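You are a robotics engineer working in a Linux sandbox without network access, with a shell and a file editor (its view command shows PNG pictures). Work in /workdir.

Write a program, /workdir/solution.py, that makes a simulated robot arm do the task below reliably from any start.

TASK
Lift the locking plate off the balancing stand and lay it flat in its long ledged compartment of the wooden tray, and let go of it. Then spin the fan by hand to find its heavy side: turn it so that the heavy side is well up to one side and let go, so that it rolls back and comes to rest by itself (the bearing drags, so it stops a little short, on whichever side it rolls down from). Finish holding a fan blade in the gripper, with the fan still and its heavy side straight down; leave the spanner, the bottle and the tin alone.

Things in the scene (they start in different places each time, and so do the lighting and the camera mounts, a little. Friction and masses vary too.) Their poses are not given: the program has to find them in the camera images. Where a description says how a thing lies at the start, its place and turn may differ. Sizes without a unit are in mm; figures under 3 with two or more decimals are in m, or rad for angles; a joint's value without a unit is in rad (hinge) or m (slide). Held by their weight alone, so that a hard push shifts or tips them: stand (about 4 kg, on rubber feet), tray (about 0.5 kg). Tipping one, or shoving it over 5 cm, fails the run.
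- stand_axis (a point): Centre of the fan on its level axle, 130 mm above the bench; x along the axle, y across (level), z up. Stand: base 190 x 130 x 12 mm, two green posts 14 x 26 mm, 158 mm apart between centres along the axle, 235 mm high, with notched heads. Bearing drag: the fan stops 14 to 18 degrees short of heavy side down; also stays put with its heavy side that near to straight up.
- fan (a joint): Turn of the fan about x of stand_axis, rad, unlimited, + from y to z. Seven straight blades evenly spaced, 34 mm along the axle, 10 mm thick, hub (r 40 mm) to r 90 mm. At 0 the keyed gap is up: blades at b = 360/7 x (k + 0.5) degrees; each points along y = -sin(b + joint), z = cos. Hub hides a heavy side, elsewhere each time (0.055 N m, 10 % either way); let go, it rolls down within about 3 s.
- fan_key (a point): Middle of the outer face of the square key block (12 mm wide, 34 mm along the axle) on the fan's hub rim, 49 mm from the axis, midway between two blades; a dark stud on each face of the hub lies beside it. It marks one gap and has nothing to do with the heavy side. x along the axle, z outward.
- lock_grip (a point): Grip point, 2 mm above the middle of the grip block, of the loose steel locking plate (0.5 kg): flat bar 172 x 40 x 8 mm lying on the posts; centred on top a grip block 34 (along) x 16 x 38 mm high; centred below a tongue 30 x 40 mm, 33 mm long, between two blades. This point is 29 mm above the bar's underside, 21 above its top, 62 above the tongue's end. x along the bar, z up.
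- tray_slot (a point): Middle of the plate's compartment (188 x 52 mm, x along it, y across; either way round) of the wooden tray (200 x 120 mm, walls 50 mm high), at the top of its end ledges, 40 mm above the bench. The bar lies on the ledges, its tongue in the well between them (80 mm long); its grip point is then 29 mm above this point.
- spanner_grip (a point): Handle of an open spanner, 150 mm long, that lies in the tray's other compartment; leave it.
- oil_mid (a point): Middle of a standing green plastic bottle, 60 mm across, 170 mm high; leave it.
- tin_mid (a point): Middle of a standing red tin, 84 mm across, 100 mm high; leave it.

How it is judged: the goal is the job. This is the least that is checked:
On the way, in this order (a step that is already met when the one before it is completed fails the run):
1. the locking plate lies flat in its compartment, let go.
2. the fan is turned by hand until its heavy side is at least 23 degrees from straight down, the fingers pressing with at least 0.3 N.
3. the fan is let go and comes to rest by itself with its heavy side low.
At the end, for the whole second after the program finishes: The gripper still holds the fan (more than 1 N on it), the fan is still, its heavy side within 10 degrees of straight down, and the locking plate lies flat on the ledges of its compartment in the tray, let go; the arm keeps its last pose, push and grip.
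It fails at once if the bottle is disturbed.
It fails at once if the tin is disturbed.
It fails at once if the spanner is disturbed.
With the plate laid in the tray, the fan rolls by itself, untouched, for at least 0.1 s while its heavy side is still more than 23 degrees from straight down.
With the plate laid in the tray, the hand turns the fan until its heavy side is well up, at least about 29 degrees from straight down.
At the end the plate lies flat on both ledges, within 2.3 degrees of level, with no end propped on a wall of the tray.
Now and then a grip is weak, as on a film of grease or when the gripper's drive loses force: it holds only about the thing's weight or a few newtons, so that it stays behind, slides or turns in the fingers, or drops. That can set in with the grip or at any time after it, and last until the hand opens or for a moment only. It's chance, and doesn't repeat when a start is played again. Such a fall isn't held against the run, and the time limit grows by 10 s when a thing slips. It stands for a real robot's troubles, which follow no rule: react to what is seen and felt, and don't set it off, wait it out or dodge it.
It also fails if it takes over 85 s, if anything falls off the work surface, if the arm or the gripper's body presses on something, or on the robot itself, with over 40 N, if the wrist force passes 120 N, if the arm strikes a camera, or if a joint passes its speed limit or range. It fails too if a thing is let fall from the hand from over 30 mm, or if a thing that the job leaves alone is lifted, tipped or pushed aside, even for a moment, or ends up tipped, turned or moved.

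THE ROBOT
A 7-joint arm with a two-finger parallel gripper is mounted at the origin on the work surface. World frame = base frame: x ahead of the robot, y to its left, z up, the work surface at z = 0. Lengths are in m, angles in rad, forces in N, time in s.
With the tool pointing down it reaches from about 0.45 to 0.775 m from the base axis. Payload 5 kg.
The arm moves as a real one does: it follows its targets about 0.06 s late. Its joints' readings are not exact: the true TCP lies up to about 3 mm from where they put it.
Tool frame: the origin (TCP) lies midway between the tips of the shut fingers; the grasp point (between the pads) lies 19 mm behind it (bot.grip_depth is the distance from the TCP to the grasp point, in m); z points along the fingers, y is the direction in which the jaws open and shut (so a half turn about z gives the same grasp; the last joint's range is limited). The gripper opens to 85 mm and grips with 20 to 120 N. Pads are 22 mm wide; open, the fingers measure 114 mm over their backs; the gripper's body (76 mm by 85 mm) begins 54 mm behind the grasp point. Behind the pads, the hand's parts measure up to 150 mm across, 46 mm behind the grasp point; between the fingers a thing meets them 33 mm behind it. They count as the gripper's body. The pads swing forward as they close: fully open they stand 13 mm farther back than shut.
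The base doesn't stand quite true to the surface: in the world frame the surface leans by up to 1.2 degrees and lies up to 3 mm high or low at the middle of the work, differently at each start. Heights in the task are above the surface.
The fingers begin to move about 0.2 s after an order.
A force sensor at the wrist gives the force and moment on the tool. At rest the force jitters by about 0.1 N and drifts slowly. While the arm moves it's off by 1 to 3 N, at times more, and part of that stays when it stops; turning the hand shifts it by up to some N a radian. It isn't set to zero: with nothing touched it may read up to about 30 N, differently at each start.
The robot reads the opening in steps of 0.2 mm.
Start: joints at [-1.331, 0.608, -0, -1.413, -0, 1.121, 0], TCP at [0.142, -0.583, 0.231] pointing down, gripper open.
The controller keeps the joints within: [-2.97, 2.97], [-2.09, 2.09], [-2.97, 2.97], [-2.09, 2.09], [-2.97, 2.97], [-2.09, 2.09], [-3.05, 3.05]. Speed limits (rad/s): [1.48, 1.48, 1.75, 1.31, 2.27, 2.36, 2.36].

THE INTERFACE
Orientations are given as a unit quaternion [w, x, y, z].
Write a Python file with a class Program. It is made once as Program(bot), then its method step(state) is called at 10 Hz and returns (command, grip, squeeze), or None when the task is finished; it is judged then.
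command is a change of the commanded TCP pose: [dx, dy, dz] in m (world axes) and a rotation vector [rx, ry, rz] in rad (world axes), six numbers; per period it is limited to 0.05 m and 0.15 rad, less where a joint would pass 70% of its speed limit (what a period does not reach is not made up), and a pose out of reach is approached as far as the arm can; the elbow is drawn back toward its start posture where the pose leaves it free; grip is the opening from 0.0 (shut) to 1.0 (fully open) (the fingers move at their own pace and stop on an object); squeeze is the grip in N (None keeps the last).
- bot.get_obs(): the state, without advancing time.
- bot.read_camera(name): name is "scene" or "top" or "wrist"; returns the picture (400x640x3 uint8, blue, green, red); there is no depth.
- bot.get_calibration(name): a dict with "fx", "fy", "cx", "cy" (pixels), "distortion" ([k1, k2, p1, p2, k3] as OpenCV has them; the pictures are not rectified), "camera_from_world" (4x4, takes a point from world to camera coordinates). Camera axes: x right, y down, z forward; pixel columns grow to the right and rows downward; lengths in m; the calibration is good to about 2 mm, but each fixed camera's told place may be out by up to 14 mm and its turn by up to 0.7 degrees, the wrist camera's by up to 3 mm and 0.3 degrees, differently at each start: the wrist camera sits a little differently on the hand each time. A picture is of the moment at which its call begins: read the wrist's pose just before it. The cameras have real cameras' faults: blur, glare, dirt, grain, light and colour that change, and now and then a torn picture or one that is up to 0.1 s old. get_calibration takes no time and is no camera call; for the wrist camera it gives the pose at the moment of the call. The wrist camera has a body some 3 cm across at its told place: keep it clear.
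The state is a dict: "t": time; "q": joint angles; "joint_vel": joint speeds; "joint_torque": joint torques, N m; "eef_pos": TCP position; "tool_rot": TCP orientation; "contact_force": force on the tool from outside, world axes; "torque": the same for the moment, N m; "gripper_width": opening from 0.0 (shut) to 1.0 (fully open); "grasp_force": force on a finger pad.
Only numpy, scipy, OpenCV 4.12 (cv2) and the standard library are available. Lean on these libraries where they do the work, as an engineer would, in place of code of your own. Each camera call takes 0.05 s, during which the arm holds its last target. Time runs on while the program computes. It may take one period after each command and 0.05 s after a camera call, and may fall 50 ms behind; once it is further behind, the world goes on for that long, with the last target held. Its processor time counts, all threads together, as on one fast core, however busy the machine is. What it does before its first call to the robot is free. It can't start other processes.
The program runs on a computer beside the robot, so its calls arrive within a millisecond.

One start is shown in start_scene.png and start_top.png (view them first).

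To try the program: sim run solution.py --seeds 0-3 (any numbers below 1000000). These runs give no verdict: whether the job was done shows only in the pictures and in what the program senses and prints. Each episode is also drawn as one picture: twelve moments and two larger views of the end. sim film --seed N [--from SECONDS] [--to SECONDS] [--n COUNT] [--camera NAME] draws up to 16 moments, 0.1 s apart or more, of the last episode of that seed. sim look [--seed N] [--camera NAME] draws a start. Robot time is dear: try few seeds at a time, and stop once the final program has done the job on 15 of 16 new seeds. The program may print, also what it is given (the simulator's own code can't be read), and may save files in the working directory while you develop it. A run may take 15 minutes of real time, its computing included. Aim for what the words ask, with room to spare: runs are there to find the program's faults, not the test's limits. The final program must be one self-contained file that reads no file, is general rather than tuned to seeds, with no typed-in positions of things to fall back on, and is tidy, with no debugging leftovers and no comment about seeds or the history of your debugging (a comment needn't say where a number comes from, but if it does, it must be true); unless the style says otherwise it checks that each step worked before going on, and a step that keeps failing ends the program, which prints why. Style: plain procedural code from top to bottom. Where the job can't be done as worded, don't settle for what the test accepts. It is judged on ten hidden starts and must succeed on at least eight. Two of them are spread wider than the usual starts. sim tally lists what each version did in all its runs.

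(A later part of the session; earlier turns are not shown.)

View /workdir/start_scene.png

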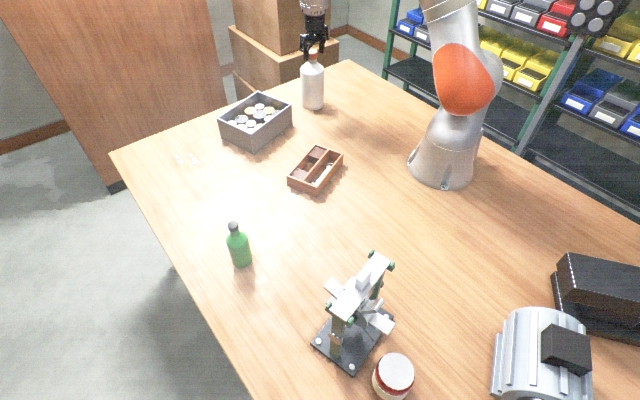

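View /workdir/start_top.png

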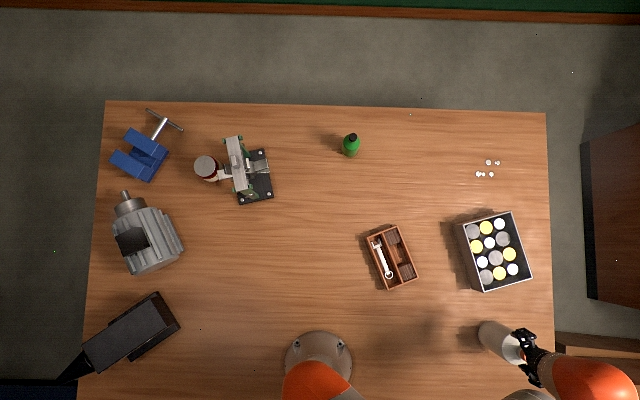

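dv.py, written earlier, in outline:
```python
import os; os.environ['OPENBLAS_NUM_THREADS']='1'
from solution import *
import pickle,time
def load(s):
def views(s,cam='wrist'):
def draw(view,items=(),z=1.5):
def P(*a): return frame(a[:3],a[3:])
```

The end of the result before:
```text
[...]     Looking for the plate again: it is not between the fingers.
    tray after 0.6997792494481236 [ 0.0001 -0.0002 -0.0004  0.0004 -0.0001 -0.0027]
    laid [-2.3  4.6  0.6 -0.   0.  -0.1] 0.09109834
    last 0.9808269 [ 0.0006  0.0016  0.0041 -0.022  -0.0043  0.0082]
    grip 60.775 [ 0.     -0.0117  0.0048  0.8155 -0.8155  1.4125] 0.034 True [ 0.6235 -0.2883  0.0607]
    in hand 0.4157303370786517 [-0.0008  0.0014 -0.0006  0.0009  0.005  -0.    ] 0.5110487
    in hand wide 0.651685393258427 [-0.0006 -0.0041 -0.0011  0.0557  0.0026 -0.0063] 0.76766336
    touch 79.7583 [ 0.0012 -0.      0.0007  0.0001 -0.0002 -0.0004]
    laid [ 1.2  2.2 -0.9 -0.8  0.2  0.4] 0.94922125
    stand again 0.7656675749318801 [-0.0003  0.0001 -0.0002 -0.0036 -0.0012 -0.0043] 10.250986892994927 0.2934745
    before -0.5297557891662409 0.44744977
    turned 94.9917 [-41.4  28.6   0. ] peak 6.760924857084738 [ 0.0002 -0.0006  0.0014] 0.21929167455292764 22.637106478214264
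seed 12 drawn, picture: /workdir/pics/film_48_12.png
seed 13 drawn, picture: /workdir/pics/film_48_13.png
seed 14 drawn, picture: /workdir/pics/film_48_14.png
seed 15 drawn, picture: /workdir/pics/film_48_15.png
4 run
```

```bash
cd /workdir; python3 - <<'E'
from dv import *
L=load(15);f0=L[0][0]['contact_force']
for st,r,p in L:
    if 51<st['t']<56.5: print(f"{st['t']:.2f}",st['eef_pos'],(st['contact_force']-f0).round(1),round(st['gripper_width']*85,1),round(st['grasp_force'],1))
E
sim film --seed 15 --from 51 --to 57 --n 12 --camera wrist; sim film --seed 15 --from 22 --to 82 --n 16
```

```text
51.02 [ 0.5527 -0.006   0.0468] [ 0.   0.1 -0.6] 60.0 0.0
51.12 [ 0.5527 -0.006   0.0452] [-0.4 -0.4  0.2] 60.0 0.0
51.23 [ 0.5528 -0.006   0.0453] [-0.2 -0.3  0.3] 60.0 0.0
51.33 [ 0.5529 -0.008   0.0418] [-0.1  0.   0.5] 60.0 0.0
51.42 [ 0.5523 -0.0122  0.0348] [0.1 0.2 0.9] 60.0 0.0
51.52 [ 0.5519 -0.0164  0.0279] [-0.1  0.4  0.5] 60.0 0.0
51.62 [ 0.5515 -0.0205  0.021 ] [-0.8  1.1 -0.1] 60.0 0.0
51.73 [ 0.5511 -0.0246  0.0142] [0.6 0.5 0.3] 60.0 0.0
51.83 [ 0.5507 -0.0266  0.0109] [-0.1 -0.1 -0.1] 60.0 0.0
51.92 [ 0.5509 -0.0264  0.011 ] [ 0.2 -0.   0.6] 60.0 0.0
52.02 [ 0.5509 -0.0271  0.0099] [0.4 0.2 0.6] 60.0 0.0
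52.12 [ 0.5507 -0.0284  0.0077] [-0.2 -0.   0.3] 60.0 0.0
52.23 [ 0.5506 -0.0297  0.0056] [-0.6  0.5 -0. ] 60.0 0.0
52.33 [ 0.5505 -0.0309  0.0034] [-0.2  0.   0.5] 60.0 0.0
52.42 [ 0.5504 -0.0315  0.0024] [-0.1  0.2  0.2] 60.0 0.0
52.52 [ 0.5504 -0.0315  0.0024] [-0.2  0.1  0.4] 60.0 0.0
52.62 [ 0.5504 -0.0315  0.0024] [-0.2  0.2  0.3] 60.0 0.0
52.73 [ 0.5504 -0.0315  0.0024] [-0.1  0.3  0.4] 60.0 0.0
52.83 [ 0.5504 -0.0315  0.0024] [-0.1  0.1  0.2] 46.9 0.0
52.92 [ 0.5504 -0.0315  0.0024] [-0.1 -1.3  7. ] 32.9 54.3
53.02 [ 0.5504 -0.0316  0.0025] [-0.7  0.7  4.7] 32.9 53.9
53.12 [ 0.5503 -0.0315  0.0039] [-0.2  0.3 -5.5] 32.9 52.8
53.23 [ 0.5503 -0.0314  0.0084] [-0.5 -0.1 -6.1] 32.9 52.8
53.33 [ 0.5504 -0.0315  0.013 ] [-0.3 -0.1 -3. ] 32.7 46.5
53.42 [ 0.5504 -0.0315  0.0162] [-0.1 -0.8 -2.7] 32.2 48.0
53.52 [ 0.5502 -0.0316  0.0233] [-0.3 -0.5 -3.6] 31.3 47.8
53.62 [ 0.5503 -0.0316  0.0372] [ 0.5  0.8 -0.1] 18.1 0.0
53.73 [ 0.5508 -0.0315  0.0454] [0.  0.  1.5] 2.0 0.0
53.83 [ 0.5505 -0.0315  0.0452] [-0.  -0.1  0.3] 0.0 0.0
53.92 [ 0.5504 -0.0315  0.0451] [-0.1  0.   0.2] 13.3 0.0
54.02 [ 0.5504 -0.0315  0.045 ] [-0.  -0.1  0.3] 28.2 0.0
54.12 [ 0.5504 -0.0315  0.0451] [ 0.  -0.   0.5] 43.0 0.0
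54.23 [ 0.5504 -0.0315  0.045 ] [0.  0.1 0.3] 57.9 0.0
54.33 [ 0.5504 -0.0315  0.0451] [0.2 0.  0.6] 60.0 0.0
54.42 [ 0.5504 -0.0315  0.045 ] [ 0.  -0.3  0.3] 60.0 0.0
54.52 [ 0.5504 -0.0303  0.0472] [ 0.2 -0.2 -0.5] 60.0 0.0
54.62 [ 0.5508 -0.0258  0.0548] [-0.  -0.2 -0.1] 60.0 0.0
54.73 [ 0.5516 -0.0185  0.0669] [-0.4  0.1  0.2] 60.0 0.0
54.83 [ 0.5525 -0.0113  0.079 ] [ 0.8 -0.2  0.3] 60.0 0.0
54.92 [ 0.553  -0.0069  0.0862] [ 0.7 -0.1  0.8] 60.0 0.0
55.02 [ 0.5529 -0.0059  0.0903] [-0.5  0.1  0.4] 60.0 0.0
55.12 [ 0.5527 -0.006   0.099 ] [-0.  -0.5 -0.3] 60.0 0.0
55.23 [ 0.5528 -0.006   0.1158] [ 0.2 -0.6 -1.2] 72.7 0.0
55.33 [ 0.5529 -0.006   0.1394] [0.9 0.6 0.5] 84.5 0.0
55.42 [ 0.553  -0.0059  0.1682] [ 0.5  0.8 -0.4] 85.0 0.0
55.52 [ 0.5531 -0.0059  0.2002] [ 0.5 -0.9 -0.3] 85.0 0.0
55.62 [ 0.5531 -0.0059  0.2333] [-0.3 -0.5  0.2] 85.0 0.0
55.73 [ 0.5531 -0.0059  0.2651] [ 0.7 -0.9  1.1] 85.0 0.0
55.83 [ 0.5531 -0.006   0.2936] [1.2 0.6 0.4] 85.0 0.0
55.92 [ 0.5531 -0.006   0.3167] [ 0.4 -1.1  0.8] 85.0 0.0
56.02 [ 0.553  -0.006   0.3329] [ 0.  -0.6 -0.1] 85.0 0.0
56.12 [ 0.553  -0.006   0.3412] [-0.1 -0.3  1.2] 85.0 0.0
56.23 [ 0.553  -0.0061  0.3431] [ 0.3 -0.1  0.6] 85.0 0.0
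56.33 [ 0.5527 -0.0065  0.3431] [ 0.3 -0.2  0.4] 85.0 0.0
56.42 [ 0.5524 -0.0075  0.3433] [0.5 0.2 0.5] 85.0 0.0
picture: /workdir/pics/part_0_15.png
picture: /workdir/pics/part_1_15.png
```

View /workdir/pics/part_0_15.png

View /workdir/pics/part_1_15.png

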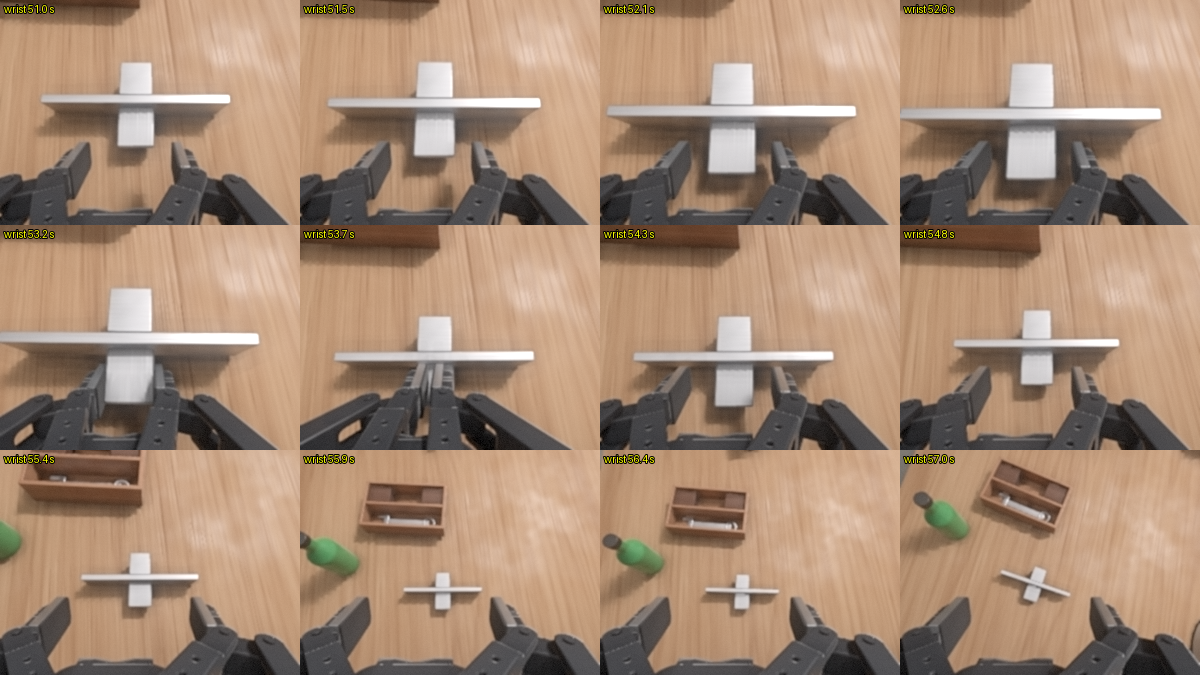

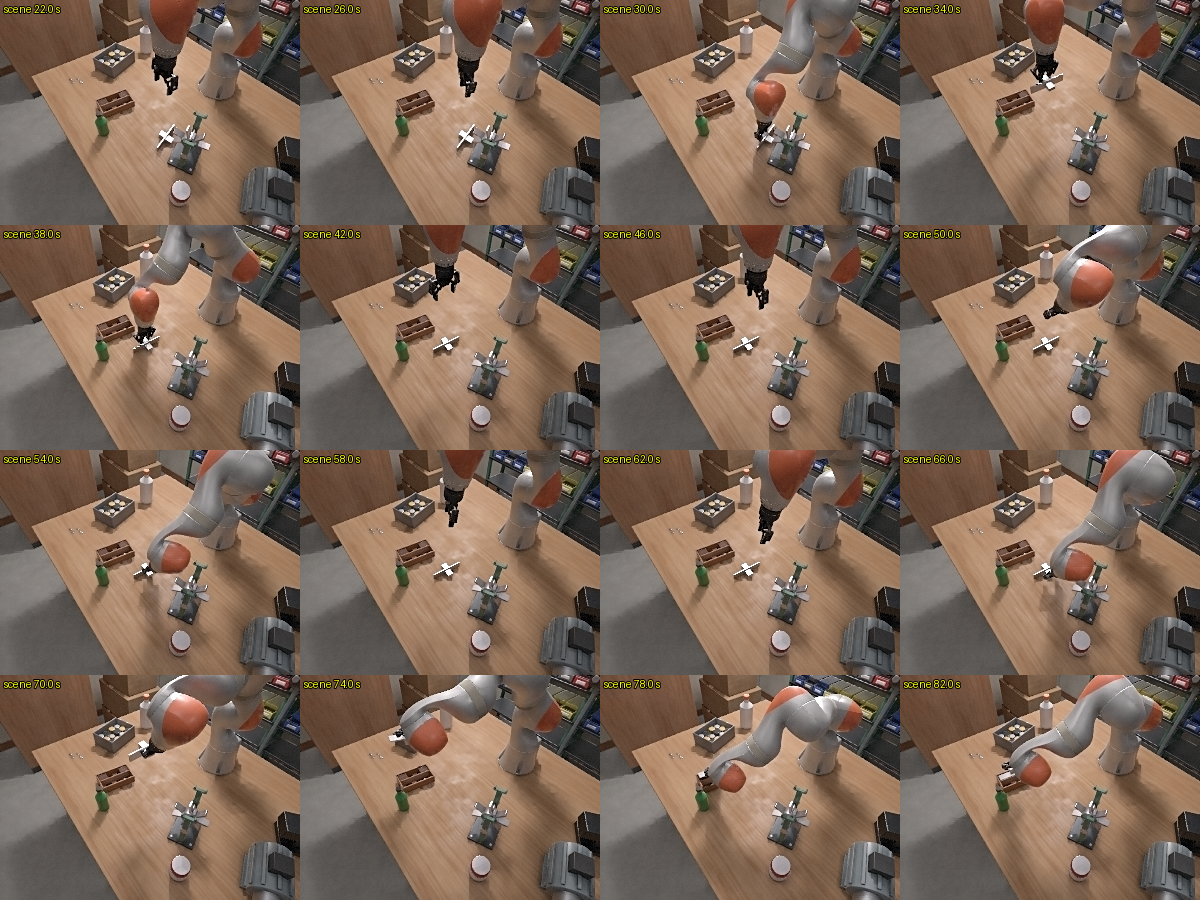

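```bash
cd /workdir; cat > t6.py <<'E'
from dv import *
for s in (6,7,8,9,10,11,12,13,14,15,20,21):
    V=views(s);top=views(s,'top')[0];T=rough_places(top,TRAY_OUTLINE,.04)[0];S=rough_places(top,STAND_OUTLINE,.13)[0];o=''
    for m,pl,vs in((TRAY,T,V[1:3]),(LOCKED_STAND,S,V[3:5]),(LOCKED_STAND,level(T,.13),V[1:3]),(TRAY,level(S,.04),V[3:5]),(LOCKED_STAND,level(T,.13)@frame((0,.15,0)),V[1:3])):
        _,p=search(vs[0],m,pl,.075,.0025,np.arange(-9,10,3)*DEG);p,a=refine(vs[:1],m,p,(20,20,4,1,1,10));p,b=refine(vs,m,level(p,p[2,3]),(20,20,10,1,1,10))
        o+=f' | {a:.2f} {b:.2f} {np.mean([edge_support(v,m,p)[0] for v in vs]):.2f}'
    print(s,o)
arm=SimpleNamespace(bot=SimpleNamespace(grip_depth=.0187));rng=np.random.default_rng(0);R=[]
for k in range(300):
    S=frame((rng.uniform(.43,.73),rng.uniform(-.02,.29),.13),(0,0,rng.uniform(-.8,.7)));b=rng.uniform(-.45,.45)
    a,e,l=plan_turn(arm,S,b,(SPIN,-SPIN))
    m=min(reach_margin(blade_pose(arm,S,x,l,d)) for x in np.linspace(a,e,5) for d in(0,.045))
    R.append((m,np.linalg.norm(S[:2,3]),np.degrees(np.arctan2(S[1,3],S[0,3])-offset(np.eye(4),S)[5]),*np.degrees([a,e,l])))
print(np.array(sorted(R))[:20].round(3))
E
python3 t6.py
```

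```bash
cd /workdir; cat solution.py
```

```text
6  | 0.78 0.87 0.93 | 0.77 0.69 0.62 | 0.23 0.17 0.03 | 0.34 0.23 0.17 | 0.20 0.17 0.03
7  | 0.80 0.79 0.85 | 0.70 0.66 0.56 | 0.20 0.17 0.10 | 0.34 0.26 0.17 | 0.17 0.11 0.10
8  | 0.86 0.88 0.93 | 0.74 0.70 0.71 | 0.33 0.26 0.10 | 0.35 0.23 0.20 | 0.21 0.14 0.09
9  | 0.77 0.77 0.88 | 0.72 0.73 0.72 | 0.28 0.24 0.11 | 0.39 0.24 0.15 | 0.22 0.13 0.13
10  | 0.91 0.89 1.04 | 0.76 0.70 0.67 | 0.31 0.24 0.14 | 0.35 0.24 0.18 | 0.14 0.12 0.14
11  | 0.72 0.75 0.89 | 0.64 0.71 0.71 | 0.29 0.27 0.12 | 0.29 0.24 0.19 | 0.37 0.17 0.11
12  | 0.73 0.73 0.77 | 0.73 0.74 0.71 | 0.35 0.30 0.15 | 0.40 0.32 0.20 | 0.20 0.16 0.07
13  | 0.70 0.76 0.93 | 0.70 0.73 0.70 | 0.36 0.30 0.26 | 0.37 0.28 0.17 | 0.14 0.13 0.11
14  | 0.83 0.85 0.93 | 0.73 0.64 0.72 | 0.34 0.31 0.19 | 0.32 0.26 0.20 | 0.10 0.06 0.05
15  | 0.68 0.73 0.81 | 0.67 0.70 0.78 | 0.31 0.28 0.21 | 0.38 0.27 0.20 | 0.27 0.21 0.15
20  | 0.77 0.79 0.84 | 0.77 0.73 0.76 | 0.35 0.31 0.24 | 0.34 0.26 0.19 | 0.15 0.11 0.11
21  | 0.83 0.80 0.93 | 0.76 0.74 0.77 | 0.41 0.33 0.12 | 0.35 0.26 0.21 | 0.12 0.08 0.05
[[ -0.084   0.717  55.337 -40.523  29.477 -24.   ]
 [ -0.057   0.7    54.326 -38.661  31.339 -24.   ]
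 [ -0.046   0.611  67.535 -34.788  35.212  -8.   ]
 [ -0.038   0.56   66.582  25.898 -44.102 -16.   ]
 [ -0.036   0.627  68.166  59.986 -10.014  16.   ]
 [ -0.036   0.56   67.242  32.34  -37.66    8.   ]
 [ -0.033   0.578  64.312 -37.548  32.452   0.   ]
 [ -0.026   0.493  62.842 -56.838  13.162 -16.   ]
 [ -0.025   0.734  38.656 -36.883  33.117 -24.   ]
 [ -0.021   0.698  45.032 -33.279  36.721 -24.   ]
 [ -0.02    0.488  56.203  32.947 -37.053  16.   ]
 [ -0.019   0.666  53.211 -33.799  36.201 -16.   ]
 [ -0.013   0.461  49.012 -37.678  32.322  16.   ]
 [ -0.012   0.603  68.14   44.47  -25.53   16.   ]
 [ -0.009   0.729  43.819 -27.373  42.627 -24.   ]
 [ -0.008   0.449  48.154  27.788 -42.212  16.   ]
 [ -0.007   0.444  42.999 -60.022   9.978   0.   ]
 [ -0.006   0.717  36.566 -37.627  32.373 -24.   ]
 [ -0.004   0.464  43.964 -57.616  12.384   0.   ]
 [ -0.003   0.629  44.824 -38.203  31.797  -8.   ]]
```

```text
"""Lay the locking plate in its tray, spin the fan, and hold it heavy side down.

Things are modelled as boxes and found by matching the boxes' edges to the pictures: roughly
with the top camera, then exactly with the wrist camera. Poses are 4x4 matrices. Functions
that take robot time are generators that yield one command per period; do_job() is the task.
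"""
from types import SimpleNamespace

import cv2
import numpy as np
from scipy.spatial.transform import Rotation

cv2.setNumThreads(1)

MM = 1e-3
DEG = np.pi / 180
PERIOD = 0.1
FULL_OPENING = 85 * MM
TRAVEL_HEIGHT = 0.335       # TCP height at which the hand, and a plate in it, clear everything
AXLE_HEIGHT = 130 * MM
LEDGE_HEIGHT = 40 * MM
PLATE_SQUEEZE = 50
BLADE_SQUEEZE = 20
BLADE_PITCH = 360 / 7 * DEG
BLADE_GRIP_RADIUS = 79 * MM
BLADE_OPENING = 34 * MM
BLADE_STANDOFF = 45 * MM
SPIN = 70 * DEG             # leaves the heavy side 52 to 88 degrees up
STOP_SHORT = 16 * DEG       # how far short of straight down the bearing stops the heavy side


class Failed(Exception):
    """A step that could not be made to work."""


class Missed(Exception):
    """The plate was not gripped, or has slipped from the fingers."""


# ---------------------------------------------------------------- geometry

def frame(pos=(0, 0, 0), turn=(0, 0, 0)):
    pose = np.eye(4)
    pose[:3, :3] = Rotation.from_rotvec(turn).as_matrix()
    pose[:3, 3] = pos
    return pose


def apply(pose, points):
    return points @ pose[:3, :3].T + pose[:3, 3]


def difference(a, b):
    """Shift and rotation vector, in world axes, that take pose a to pose b."""
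    return np.r_[b[:3, 3] - a[:3, 3], Rotation.from_matrix(b[:3, :3] @ a[:3, :3].T).as_rotvec()]


def displaced(pose, change):
    result = frame(turn=change[3:]) @ pose
    result[:3, 3] = pose[:3, 3] + change[:3]
    return result


def offset(a, b):
    """Shift and rotation vector of pose b in the axes of pose a."""
    return difference(np.eye(4), np.linalg.inv(a) @ b)


def facing_out(pose):
    """The pose, or the same half turned about its z, whichever has x pointing away from the robot."""
    return pose if pose[:2, 0] @ pose[:2, 3] > 0 else pose @ frame(turn=(0, 0, np.pi))


def level(pose, height):
    """The pose stood upright at the given height."""
    return frame((*pose[:2, 3], height), (0, 0, np.arctan2(pose[1, 0], pose[0, 0])))


def raised(pose, height):
    return frame((0, 0, height)) @ pose


def lattice(xs, ys, zs):
    return np.stack(np.meshgrid(xs, ys, zs), axis=-1).reshape(-1, 3)


def box(centre, size, roll=0.0):
    """A box as (pose, half sizes), from figures in mm; roll turns it about the model's x axis."""
    return frame(turn=(roll, 0, 0)) @ frame(np.multiply(centre, MM)), np.multiply(size, MM / 2)


def placed(pose, boxes):
    return [(pose @ at, half) for at, half in boxes]


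def inside(boxes, points):
    return np.any([np.all(np.abs(apply(np.linalg.inv(at), points)) < half, axis=1)
                   for at, half in boxes], axis=0)


def hidden(boxes, eye, points):
    """Which of the points a box hides from the eye."""
    result = np.zeros(len(points), bool)
    for at, half in boxes:
        into_box = np.linalg.inv(at)
        start = apply(into_box, points).T
        ray = apply(into_box, eye)[:, None] - start + 1e-12
        size = half[:, None] - 0.2 * MM
        a, b = (-size - start) / ray, (size - start) / ray
        enter, leave = np.minimum(a, b).max(0), np.maximum(a, b).min(0)
        result |= (enter < leave) & (leave > 0) & (enter < 1)
    return result


def make_model(boxes, spacing, plain=()):
    """Points and directions along the outer edges of the boxes; plain boxes only hide edges."""
    solid = [*boxes, *plain]
    points, directions = [], []
    for at, half in boxes:
        for axis in range(3):
            along, u, v = np.roll(np.eye(3), -axis, axis=0)
            count = max(1, round(2 * half[axis] / spacing))
            line = np.outer((2 * np.arange(count) + 1) / count - 1, along * half)
            corners = [u + v, u - v, v - u, -u - v]
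            for corner in corners:
                edge = line + corner * half
                filled = np.sum([inside(solid, apply(at, edge + 0.3 * MM * c)) for c in corners], axis=0)
                points += list(apply(at, edge[filled == 1]))
                directions += [at[:3, axis]] * int(np.sum(filled == 1))
    return SimpleNamespace(boxes=solid, points=np.array(points), directions=np.array(directions))


# Origins: lock_grip for the plate, stand_axis for the stand and the fan, tray_slot for the tray.
PLATE_BOXES = [box((0, 0, -25), (172, 40, 8)), box((0, 0, -2), (34, 16, 38)),
               box((0, 0, -45.5), (30, 40, 33))]
STAND_BOXES = [box((0, 0, -124), (190, 130, 12))] + [
    part for x in (-79, 79) for part in (
        box((x, 0, -6.5), (14, 26, 223)), box((x, 0, 100), (14, 56, 10)),
        box((x, -25, 111), (14, 6, 12)), box((x, 25, 111), (14, 6, 12)))]
BLADE_BOXES = [box((0, 0, 64), (34, 10, 52), k * BLADE_PITCH) for k in range(7)]
HUB_BOXES = [box((0, 0, 0), (34, 40, 69), k * 60 * DEG) for k in range(3)]
FAN_BULK = [box((0, 0, 0), (34, 90, 156), k * 60 * DEG) for k in range(3)]
TRAY_BOXES = [box((0, -29, -15), (200, 6, 50)), box((0, 28.5, -15), (200, 5, 50)),
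              box((0, 85, -15), (200, 6, 50)), box((0, 28, -37), (200, 120, 6)),
              box((-97, 28, -15), (6, 120, 50)), box((97, 28, -15), (6, 120, 50)),
              box((-67, 0, -20), (54, 52, 40)), box((67, 0, -20), (54, 52, 40))]
PLATE_ON_STAND = frame((0, 0, 134 * MM))
PLATE_IN_TRAY = frame((0, 0, 29 * MM))
TRAY_REVERSED = frame((0, 56 * MM, 0), (0, 0, np.pi))
POINT_DOWN = frame(turn=(np.pi, 0, 0))

PLATE = make_model(PLATE_BOXES, 4 * MM)
STAND = make_model(STAND_BOXES, 6 * MM, FAN_BULK)
LOCKED_STAND = make_model(STAND_BOXES + placed(PLATE_ON_STAND, PLATE_BOXES), 6 * MM, FAN_BULK)
FAN = make_model(BLADE_BOXES, 4 * MM, HUB_BOXES)
TRAY = make_model(TRAY_BOXES, 7 * MM)
SPARSE_PLATE = make_model(PLATE_BOXES, 9 * MM)
# Fingers, knuckles, body, camera and wrist, in the tool frame.
HAND = make_model([box((0, -30, -24), (22, 14, 45)), box((0, 30, -24), (22, 14, 45)),
                   box((0, 0, -78), (40, 140, 45)), box((0, 0, -128), (76, 85, 110)),
                   box((74, 12, -142), (36, 36, 36)), box((0, 0, -280), (130, 130, 190))], 5 * MM)


def outline(boxes, heights):
    """A sparse model with only the level edges at the given heights (mm), for distant views."""
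    model = make_model(boxes, 14 * MM)
    keep = np.abs(model.directions[:, 2]) < 0.5
    keep &= np.abs(model.points[:, 2:] / MM - heights).min(1) < 1
    return SimpleNamespace(boxes=boxes, points=model.points[keep], directions=model.directions[keep])


STAND_OUTLINE = outline(LOCKED_STAND.boxes, [-118, 113, 151])
TRAY_OUTLINE = outline(TRAY_BOXES, [10])


def finger_boxes(opening):
    """The fingers in the tool frame, generously, as things that block the wrist camera's view."""
    half = opening / MM / 2
    return [part for side in (-1, 1) for part in (
        box((0, side * (half + 7), -24), (26, 18, 52)), box((0, side * (half + 22), -70), (44, 52, 60)))]


# ---------------------------------------------------------------- vision

def make_view(calibration, image, blur=0.8, screens=()):
    """A rectified picture with its projection and its field of edge directions (as double angles)."""
    lens = np.array([[calibration["fx"], 0, calibration["cx"]],
                     [0, calibration["fy"], calibration["cy"]], [0, 0, 1]])
    image = cv2.undistort(image, lens, np.asarray(calibration["distortion"]))
    smooth = cv2.GaussianBlur(image.astype(np.float32), (0, 0), blur)
    smooth *= 150 / max(np.median(image[::4, ::4]), 20)
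    gx, gy = cv2.Sobel(smooth, -1, 1, 0, scale=1 / 8), cv2.Sobel(smooth, -1, 0, 1, scale=1 / 8)
    xx, yy, xy = (cv2.transform(g, np.full((1, 3), 1 / 3)) for g in (gx * gx, gy * gy, gx * gy))
    energy = xx + yy
    scale = cv2.GaussianBlur(energy, (0, 0), 1.0) + 4 * np.median(energy[::4, ::4]) + 9
    extrinsics = np.asarray(calibration["camera_from_world"])
    return SimpleNamespace(image=smooth, field=cv2.merge([(xx - yy) / scale, 2 * xy / scale]),
                           projection=lens @ extrinsics[:3], eye=np.linalg.inv(extrinsics)[:3, 3],
                           screens=list(screens))


def take_view(arm, camera="wrist", frames=3):
    """Look with the arm at rest; the median of several frames removes grain and torn pictures."""
    calibration = arm.bot.get_calibration(camera)
    images = [arm.bot.read_camera(camera) for _ in range(frames)]
    a, b, c = (images * 3)[:3]
    median = np.maximum(np.minimum(a, b), np.minimum(np.maximum(a, b), c))
    if camera != "wrist":
        return make_view(calibration, median, blur=0.6)
    tool = tool_pose(arm)
    calibration["camera_from_world"] = calibration["camera_from_world"] @ frame(arm.camera_error * tool[:3, 1])
    return make_view(calibration, median, screens=placed(tool, finger_boxes(jaw_width(arm))))


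def project(view, points):
    rays = apply(view.projection, points)
    return rays[:, :2] / np.maximum(rays[:, 2:], 1e-3)


def sample(image, pixels):
    return cv2.remap(image, pixels.astype(np.float32), None, cv2.INTER_LINEAR)


def visible_edges(view, model, pose, others=()):
    """The model's edge points in sight: in the world, in pixels, and their normals in the picture."""
    points = apply(pose, model.points)
    pixels = project(view, points)
    keep = np.all((pixels > 8) & (pixels < np.subtract(view.image.shape[1::-1], 8)), axis=1)
    directions, rays = model.directions @ pose[:3, :3].T, points - view.eye
    keep &= np.abs(np.sum(directions * rays, axis=1)) < 0.92 * np.linalg.norm(rays, axis=1)
    keep[keep] = ~hidden([*placed(pose, model.boxes), *view.screens, *others], view.eye, points[keep])
    along = project(view, points + MM * directions)[keep] - pixels[keep]
    normals = along[:, ::-1] * (1, -1) / (np.linalg.norm(along, axis=1, keepdims=True) + 1e-9)
    return points[keep], pixels[keep], normals


def edge_support(view, model, pose, shifts=np.zeros((1, 3)), others=(), field=None):
    """For each shift of the pose, how well the picture's edges follow the model's, up to about 1."""
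    points, _, normals = visible_edges(view, model, pose, others)
    if len(points) < 10:
        return np.zeros(len(shifts))
    wanted = np.c_[normals[:, 0] ** 2 - normals[:, 1] ** 2, 2 * normals[:, 0] * normals[:, 1]]
    u, v, w = (np.add.outer(a, b, dtype=np.float32) for a, b in
               zip(view.projection[:, :3] @ shifts.T, apply(view.projection, points).T))
    found = cv2.remap(view.field if field is None else field, u / w, v / w, cv2.INTER_LINEAR)
    return found.reshape(len(shifts), -1) @ wanted.ravel().astype(np.float32) / len(points)


def search(view, model, pose, span, step, turns, blur=0.8):
    """Try level shifts up to span and turns about the vertical; return the best (support, pose)."""
    shifts = lattice(*(np.arange(-half, half + step / 2, step) for half in np.broadcast_to(span, 2)), [0.0])
    field = cv2.GaussianBlur(view.field, (0, 0), blur)
    found = []
    for turn in turns:
        turned = displaced(pose, (0, 0, 0, 0, 0, turn))
        support = edge_support(view, model, turned, shifts, field=field)
        found.append((support.max(), frame(shifts[support.argmax()]) @ turned))
    return max(found, key=lambda entry: entry[0])


def nearest_edges(view, pixels, normals, reach):
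    """Distance in pixels along each normal to the likeliest edge, and its weight from 0 to 1."""
    steps = np.arange(-8, 8.1, 0.5)
    lines = pixels[:, None] + steps[:, None] * normals[:, None]
    sideways = normals[:, None, ::-1] * (1, -1)
    colours = np.mean([sample(view.image, lines + k * sideways) for k in (-1.5, 0, 1.5)], axis=0)
    slope = np.linalg.norm(np.gradient(colours, axis=1), axis=2)
    left, mid, right = slope[:, :-2], slope[:, 1:-1], slope[:, 2:]
    merit = (mid > left) * (mid >= right) * mid ** 2 / (mid ** 2 + 15)
    merit = merit * np.exp(-0.5 * (steps[1:-1] / reach) ** 2)
    best = np.arange(len(pixels)), merit.argmax(1)
    subpixel = 0.25 * (left - right)[best] / np.minimum((left - 2 * mid + right)[best], -1e-6)
    return steps[1:-1][best[1]] + np.clip(subpixel, -0.5, 0.5), merit[best]


def refine(views, model, pose, spread, others=()):
    """Fit the pose to the views' edges; return it and the share of edge points that agree.

    spread is how far the starting pose may be out: along its x, y, z in mm, about them in degrees.
    """
    prior = np.diag(9 / (np.multiply(spread, [MM] * 3 + [DEG] * 3)) ** 2)
    total = np.zeros(6)
    for reach in (5, 4, 3, 2, 1.5, 1.5):
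        rows = []
        for view in views:
            points, pixels, normals = visible_edges(view, model, pose, others)
            if len(points) < 10:
                continue
            axes = pose[:3, :3].T
            motions = [*axes, *(np.cross(axis, points - pose[:3, 3]) for axis in axes)]
            slopes = [np.sum((project(view, points + 1e-4 * m) - pixels) * normals, 1) / 1e-4 for m in motions]
            rows.append(np.column_stack([*slopes, *nearest_edges(view, pixels, normals, reach)]))
        if not rows:
            return pose, 0.0
        rows = np.vstack(rows)
        jacobian, gaps, weights = rows[:, :6], rows[:, 6], rows[:, 7]
        change = np.zeros(6)
        for _ in range(4):
            weighted = jacobian.T * weights / (1 + ((gaps - jacobian @ change) / (0.4 * reach)) ** 2)
            change = np.linalg.solve(weighted @ jacobian + prior, weighted @ gaps - prior @ total)
        total += change
        pose = pose @ frame(change[:3], change[3:])
    return pose, np.mean((weights > 0.3) & (np.abs(gaps - jacobian @ change) < 1.2))


def rough_places(view, model, height):
    """Likely poses of a thing anywhere within the arm's reach, best first."""
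    found = [search(view, model, frame((x, y, height)), 0.1, 5 * MM, np.arange(-90, 90, 5) * DEG)
             for x in (0.45, 0.65) for y in (-0.4, -0.2, 0, 0.2, 0.4)]
    places = []
    for _, pose in sorted(found, key=lambda entry: -entry[0]):
        in_reach = 0.38 < np.linalg.norm(pose[:2, 3]) < 0.8
        if in_reach and all(np.linalg.norm(difference(pose, other)[:2]) > 0.08 for other in places):
            places.append(pose)
    return places


def camera_error(arm):
    """How far sideways the wrist camera misplaces things, judged by where it sees the open pads."""
    view, tool = take_view(arm), tool_pose(arm)
    across = np.arange(36, 49, 0.1)
    edges = []
    for side in (-1, 1):
        x, y = np.meshgrid(np.linspace(-7, 7, 8), side * across)
        points = np.c_[x.ravel(), y.ravel(), np.full(x.size, -15)] * MM
        shades = sample(view.image, project(view, apply(tool, points)).reshape(*x.shape, 2)).mean(axis=(1, 2))
        edges.append(side * across[5 + np.argmax(shades[:-10] - shades[10:])] * MM)
    print('pads', np.array(edges) * 1000)
    return np.mean(edges) if abs(edges[1] - edges[0] - FULL_OPENING) < 5 * MM else 0.0
< truncated lines 330-648 >
... raised(put, 0.075))
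        grip = np.linalg.inv(plate_in_hand(arm, take_view(arm), grip)) @ tool_pose(arm)
        put = goal @ grip
        yield from glide(arm, raised(put, 0.05))
        for height, speed in ((14 * MM, 0.06), (3 * MM, 0.03), (-9 * MM, 0.006)):
            if not (yield from advance(arm, raised(put, height), speed, limit=3.5 + 40 * speed)):
                break
        print('touch', arm.state['t'], offset(put, tool_pose(arm)))
        if arm.target[2, 3] - put[2, 3] < 6 * MM:
            break
        print("The plate touched down too high.")


def let_go_of_plate(arm, width):
    """Open, and back away along the fingers."""
    arm.carrying, arm.target = 0.0, tool_pose(arm)
    yield from set_jaws(arm, width + 26 * MM)
    if arm.target[2, 3] < TRAVEL_HEIGHT - 0.03:
        yield from glide(arm, arm.target @ frame((0, 0, -0.05)))
    arm.opening = FULL_OPENING


def steel_only(view, ignored=()):
    """A copy of the view with only the edges of grey things, weakened where the ignored boxes are."""
    blueness = view.image[..., 0] / (view.image[..., 2] + 1)
    wood = np.median(blueness[:260:4, ::4])
    grey = np.clip((blueness - wood) / max(0.6 * (1 - wood), 0.05), 0, 1).astype(np.float32)
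    keep = cv2.dilate(grey, np.ones((5, 5)))
    corners = lattice((-1, 1), (-1, 1), (-1, 1))
    for at, half in [*ignored, *view.screens]:
        cv2.fillConvexPoly(keep, cv2.convexHull(project(view, apply(at, corners * half)).astype(np.int32)), 0.3)
    return SimpleNamespace(**{**vars(view), "field": view.field * keep[..., None]})


def lies_in_tray(views, tray):
    """Whether the views show the plate flat on the ledges."""
    views = [steel_only(view) for view in views]
    _, plate = search(views[0], PLATE, tray @ PLATE_IN_TRAY, 8 * MM, MM, np.arange(-3, 4) * DEG)
    plate, _ = refine(views, PLATE, plate, (3, 3, 4, 2, 3, 2), placed(tray, TRAY_BOXES))
    tray, _ = refine(views, TRAY, tray, (3, 3, 3, 0.3, 0.3, 1), placed(plate, PLATE_BOXES))
    error = offset(tray @ PLATE_IN_TRAY, plate) / ([MM] * 3 + [DEG] * 3)
    print('laid', error.round(1), plate_support(views, plate, placed(tray, TRAY_BOXES)))
    return (plate_support(views, plate, placed(tray, TRAY_BOXES)) > 0.4
            and np.all(np.abs(error) < (10, 8, 3.5, 6, 1.8, 5)))


def search_plate(views, near, span, floor):
    """Search the views for the plate lying any way up on a floor near a place; return (support, pose)."""
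    from_bar = frame((0, 0, 25 * MM))
    guesses = []
    for view in views:
        for roll, height in ((0, 0.045), (90, 0.022), (-90, 0.022), (45, 0.045), (-45, 0.045)):
            start = frame((*near[:2, 3], floor + height), (roll * DEG, 0, 0)) @ from_bar
            support, pose = search(view, SPARSE_PLATE, start, span, 5 * MM, np.arange(-90, 90, 6) * DEG, blur=1.5)
            guesses.append((support, level(pose @ np.linalg.inv(from_bar), floor + 0.035)))
    places = []
    for _, place in sorted(guesses, key=lambda entry: -entry[0]):
        if all(np.linalg.norm(offset(place, other) * (20, 40, 0, 0, 0, 5)) > 1 for other in places):
            places.append(place)
    fields = [cv2.GaussianBlur(view.field, (0, 0), 1.2) for view in views]
    found = []
    for place in places[:3]:
        shifts = lattice(np.arange(-24, 25, 4), np.arange(-18, 19, 3), np.arange(-21, 50, 7)) * MM @ place[:3, :3].T
        for roll in np.arange(-180, 180, 22.5) * DEG:
            for pitch in np.array([-22, -11, 0, 11, 22]) * DEG:
                pose = place @ frame(turn=(0, pitch, 0)) @ frame(turn=(roll, 0, 0)) @ from_bar
                support = sum(edge_support(view, SPARSE_PLATE, pose, shifts, field=field)
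                              for view, field in zip(views, fields))
                found.append((support.max(), frame(shifts[support.argmax()]) @ pose))
    fits = []
    for _, pose in sorted(found, key=lambda entry: -entry[0])[:14]:
        on_its_side = abs(pose[2, 1]) > 0.999 and pose[2, 3] < floor + 0.03
        pose, _ = refine(views, PLATE, pose, (10, 10, 10, 1, 1, 10) if on_its_side else (10, 10, 10, 15, 10, 10))
        fits.append((plate_support(views, pose) + 0.1 * on_its_side, pose))
    return max(fits, key=lambda entry: entry[0])


def find_plate(arm, last, stand, tray):
    """Look round below the hand; return the poses of the plate (None if it lies in the tray) and the tray."""
    below = level(tray, 0)
    below[:2, 3] = arm.target[:2, 3]
    for back in (0.01, 0.15, -0.12):
        views = []
        for aside in (-0.07, 0.07):
            views.append((yield from look_from(arm, below, back, aside, TRAVEL_HEIGHT + 0.02)))
        _, shifted = search(views[0], TRAY, tray, 0.025, 2.5 * MM, np.arange(-9, 10, 3) * DEG)
        shifted, agreement = refine(views, TRAY, shifted, (5, 5, 1, 0.2, 0.2, 3))
        print('tray after', agreement, offset(tray, shifted))
        if agreement > 0.55 and np.linalg.norm(difference(tray, below)[:2]) < 0.25:
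            tray = shifted
        if lies_in_tray(views, tray):
            return None, tray
        grey = [steel_only(view) for view in views]
        plate, _ = refine(views, PLATE, last, (5, 5, 3, 3, 3, 3))
        print('last', plate_support(grey, plate), offset(last, plate))
        if plate_support(grey, plate) > 0.68:
            return plate, tray
        finds = [search_plate([steel_only(view, placed(stand, STAND.boxes)) for view in views],
                              below @ frame((-back, 0, 0)), (0.15, 0.3), bench_height(stand, tray))]
        if finds[0][0] < 0.7:
            finds.append(search_plate(grey, stand, 0.06, stand[2, 3] + 0.07))
        support, plate = max(finds, key=lambda entry: entry[0])
        print('found', arm.state['t'], [(f[0], f[1][:3, 3], np.degrees(Rotation.from_matrix(f[1][:3, :3]).as_euler('xyz'))) for f in finds])
        if support > 0.55:
            return plate, tray
    raise Failed("the plate was lost from the fingers and cannot be seen")


def stow_plate(arm, plate, stand, tray, bystanders):
    """Move the plate to its compartment, taking it up again from wherever it may slip."""
    for _ in range(4):
        standing = [*bystanders, *placed(stand, STAND.boxes)]
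        bench = box((0, 0, bench_height(stand, tray) / MM - 52), (3000, 3000, 100))
        clutter = box((0, tray[1, 3] / MM - 610, 0), (3000, 1000, 220))  # whatever stands beyond the tray
        obstacles = [bench, clutter, *standing, *placed(tray, TRAY_BOXES)]
        grip, width, goal, to_tray = plan_plate_move(arm, plate, stand, tray, obstacles)
        print('grip', arm.state['t'], offset(POINT_DOWN, grip), width, to_tray, goal[:3, 3])
        try:
            yield from pick_plate(arm, plate @ grip, width)
            yield from lay_plate(arm, grip, goal, standing)
        except Missed as reason:
            print(f"Looking for the plate again: {reason}.")
            yield from let_go_of_plate(arm, width)
        else:
            plate = goal
            yield from let_go_of_plate(arm, width)
            yield from move(arm, raised(arm.target, 0.05))
            if to_tray and lies_in_tray([take_view(arm)], tray):
                return
        yield from rise(arm)
        plate, tray = yield from find_plate(arm, plate, stand, tray)
        if plate is None:
            return
    raise Failed("the plate could not be laid flat in its compartment")


# ---------------------------------------------------------------- the fan

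def blade_pose(arm, stand, angle, lean, standoff=0.0):
    """Tool pose astride the blade at an angle; lean tips the hand along the axle, away from the robot."""
    return (stand @ frame(turn=(angle, 0, 0)) @ frame((0, 0, BLADE_GRIP_RADIUS + standoff), (0, lean, 0))
            @ frame((0, 0, -arm.bot.grip_depth)) @ POINT_DOWN)


def plan_turn(arm, stand, blade, turns):
    """Choose a blade, one of the turns and a lean: (start angle, end angle, lean), upright and in reach."""
    plans = []
    for start in blade + BLADE_PITCH * np.arange(-1, 2):
        for turn in turns:
            for lean in np.array([-24, -16, -8, 0, 8, 16]) * DEG:
                margin = min(reach_margin(blade_pose(arm, stand, angle, lean, standoff))
                             for angle in np.linspace(start, start + turn, 5) for standoff in (0, BLADE_STANDOFF))
                tilt = max(abs(start), abs(start + turn))
                if tilt < 62 * DEG:
                    plans.append((tilt + 0.5 * abs(lean) + 40 * max(0.01 - margin, 0), start, start + turn, lean))
    return min(plans)[1:]


def measure_fan(arm, stand):
    """Look at the unlocked stand from above; return its pose and the uppermost blade's angle."""
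    yield from rise(arm)
    views = []
    for aside in (-0.04, 0.04):
        views.append((yield from look_from(arm, stand, 0.03, aside, TRAVEL_HEIGHT - 0.02)))
    s0 = stand
    stand, agreement = refine(views, STAND, stand, (5, 5, 3, 0.5, 0.5, 2))
    blade, clarity = blade_angle(views[-1], stand)
    print('stand again', agreement, offset(s0, stand).round(4), np.degrees(blade), clarity)
    return stand, blade


def circle_to(arm, stand, pose):
    """Go to a pose round the outside of the fan."""
    start = arm.target
    change = difference(start, pose)
    radii = [np.linalg.norm(offset(stand, end)[1:3]) for end in (start, pose)]
    for part in pace(1.2 * change):
        way = displaced(start, part * change)
        outward = offset(stand, way)[:3] * (0, 1, 1)
        way[:3, 3] += stand[:3, :3] @ outward * (np.interp(part, (0, 1), radii) / np.linalg.norm(outward) - 1)
        yield from command(arm, way)
    yield from move(arm, pose)


def holds_blade(arm):
    return 7 * MM < jaw_width(arm) < 13 * MM and arm.state["grasp_force"] > 1.5


def face_blade(arm, stand, blade, turns):
    """Stand off in line with a blade, checked by sight; return the planned (start, end, lean)."""
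    arm.opening = BLADE_OPENING
    for _ in range(3):
        start, end, lean = plan_turn(arm, stand, blade, turns)
        yield from circle_to(arm, stand, blade_pose(arm, stand, start, lean, BLADE_STANDOFF))
        blade, clarity = blade_angle(take_view(arm), stand)
        error = wrap_blade(blade - start)
        print('before', np.degrees(error), clarity)
        if abs(error) < 4 * DEG and clarity > 0.1:
            return start + error / 2, end + error / 2, lean
    raise Failed("the fan's blades cannot be made out")


def turn_fan(arm, stand, start, end, lean):
    """Grip the blade at the start angle and carry it to the end angle; say if it is held there."""
    if not (yield from advance(arm, blade_pose(arm, stand, start, lean), 0.07)):
        return False
    free = arm.state["contact_force"]
    yield from set_jaws(arm, 0.0, BLADE_SQUEEZE)
    if not holds_blade(arm):
        return False
    give, peak = np.zeros(3), 0
    for part in [*eased(0.5 + abs(end - start) / 0.45), 1, 1, 1]:
        force = arm.state["contact_force"] - free
        size = np.linalg.norm(force)
        peak = max(peak, size)
        give += force / (size + 1e-6) * np.clip(0.06 * (size - 4), 0, 0.7) * MM
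        yield from command(arm, frame(give) @ blade_pose(arm, stand, start + part * (end - start), lean))
    _, y, z = offset(stand, tool_pose(arm))[:3]
    print('turned', arm.state['t'], np.degrees([start, end, lean]).round(1), 'peak', peak, give.round(4), np.degrees(np.arctan2(-y, z) - end), arm.state['grasp_force'])
    return holds_blade(arm) and abs(np.arctan2(-y, z) - end) < 5 * DEG


def let_go_of_fan(arm, stand):
    """Open and draw the fingers straight out from between the blades."""
    outward = offset(stand, arm.target)[:3] * (0, 1, 1)
    radius = np.linalg.norm(outward)
    clear = BLADE_GRIP_RADIUS + BLADE_STANDOFF - arm.bot.grip_depth
    arm.opening = BLADE_OPENING
    yield from wait(arm, 0.2)
    yield from glide(arm, frame(stand[:3, :3] @ outward * max(clear / radius - 1, 0)) @ arm.target)
    yield from wait(arm, PERIOD)


def watch_fan(arm, stand):
    """Watch until the fan rests; return the blade angle and the way it rolled (+1, -1, or 0 if unclear)."""
    angles = []
    for _ in range(45):
        angles.append(blade_angle(take_view(arm, frames=1), stand)[0])
        yield from wait(arm, PERIOD)
        recent = wrap_blade(np.array(angles[-7:]) - angles[-1])
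        if len(angles) >= 10 and np.sum(np.abs(recent) > 0.6 * DEG) <= 1:
            steps = wrap_blade(np.diff(angles))
            votes = np.sum(np.sign(steps[(np.abs(steps) > 0.7 * DEG) & (np.abs(steps) < 22 * DEG)]))
            print('roll', np.degrees(angles).round(1), votes)
            return blade_angle(take_view(arm), stand)[0], np.sign(votes) * (abs(votes) >= 3)
    raise Failed("the fan was not seen to come to rest")


def find_heavy_side(arm, stand, blade):
    """Spin the fan; return the blade angle at which it rests and the turn still needed to heavy side down."""
    for _ in range(3):
        plan = yield from face_blade(arm, stand, blade, (SPIN, -SPIN))
        turned = yield from turn_fan(arm, stand, *plan)
        yield from let_go_of_fan(arm, stand)
        blade, way = yield from watch_fan(arm, stand)
        if turned and way:
            return blade, way * STOP_SHORT
        print("The spin did not show the heavy side; spinning again.")
    raise Failed("the fan could not be turned and seen to roll back")


def hold_heavy_side_down(arm, stand, blade, turn):
    for _ in range(3):
        start, end, lean = yield from face_blade(arm, stand, blade, (turn,))
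        if (yield from turn_fan(arm, stand, start, end, lean)):
            return
        print("The blade is not held where it should be; gripping again.")
        yield from let_go_of_fan(arm, stand)
        blade, _ = yield from watch_fan(arm, stand)
        turn = wrap_blade(end - blade)
    raise Failed("the fan could not be held with its heavy side down")


def do_job(arm):
    overhead = take_view(arm, "top")
    arm.camera_error = camera_error(arm)
    yield from rise(arm)
    tray = yield from find_tray(arm, rough_places(overhead, TRAY_OUTLINE, LEDGE_HEIGHT))
    stand, plate = yield from find_stand(arm, rough_places(overhead, STAND_OUTLINE, AXLE_HEIGHT))
    yield from stow_plate(arm, plate, stand, tray, bystander_boxes(overhead, stand))
    stand, blade = yield from measure_fan(arm, stand)
    blade, turn = yield from find_heavy_side(arm, stand, blade)
    yield from hold_heavy_side_down(arm, stand, blade, turn)


class Program:
    def __init__(self, bot):
        self.arm = SimpleNamespace(bot=bot, state=bot.get_obs(), opening=FULL_OPENING, squeeze=20,
                                   camera_error=0.0, carrying=0.0)
        self.arm.target = tool_pose(self.arm)
        self.job = do_job(self.arm)

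    def step(self, state):
        self.arm.state = state
        try:
            return next(self.job, None)
        except Failed as reason:
            print(f"Stopped: {reason}")
            return None
```

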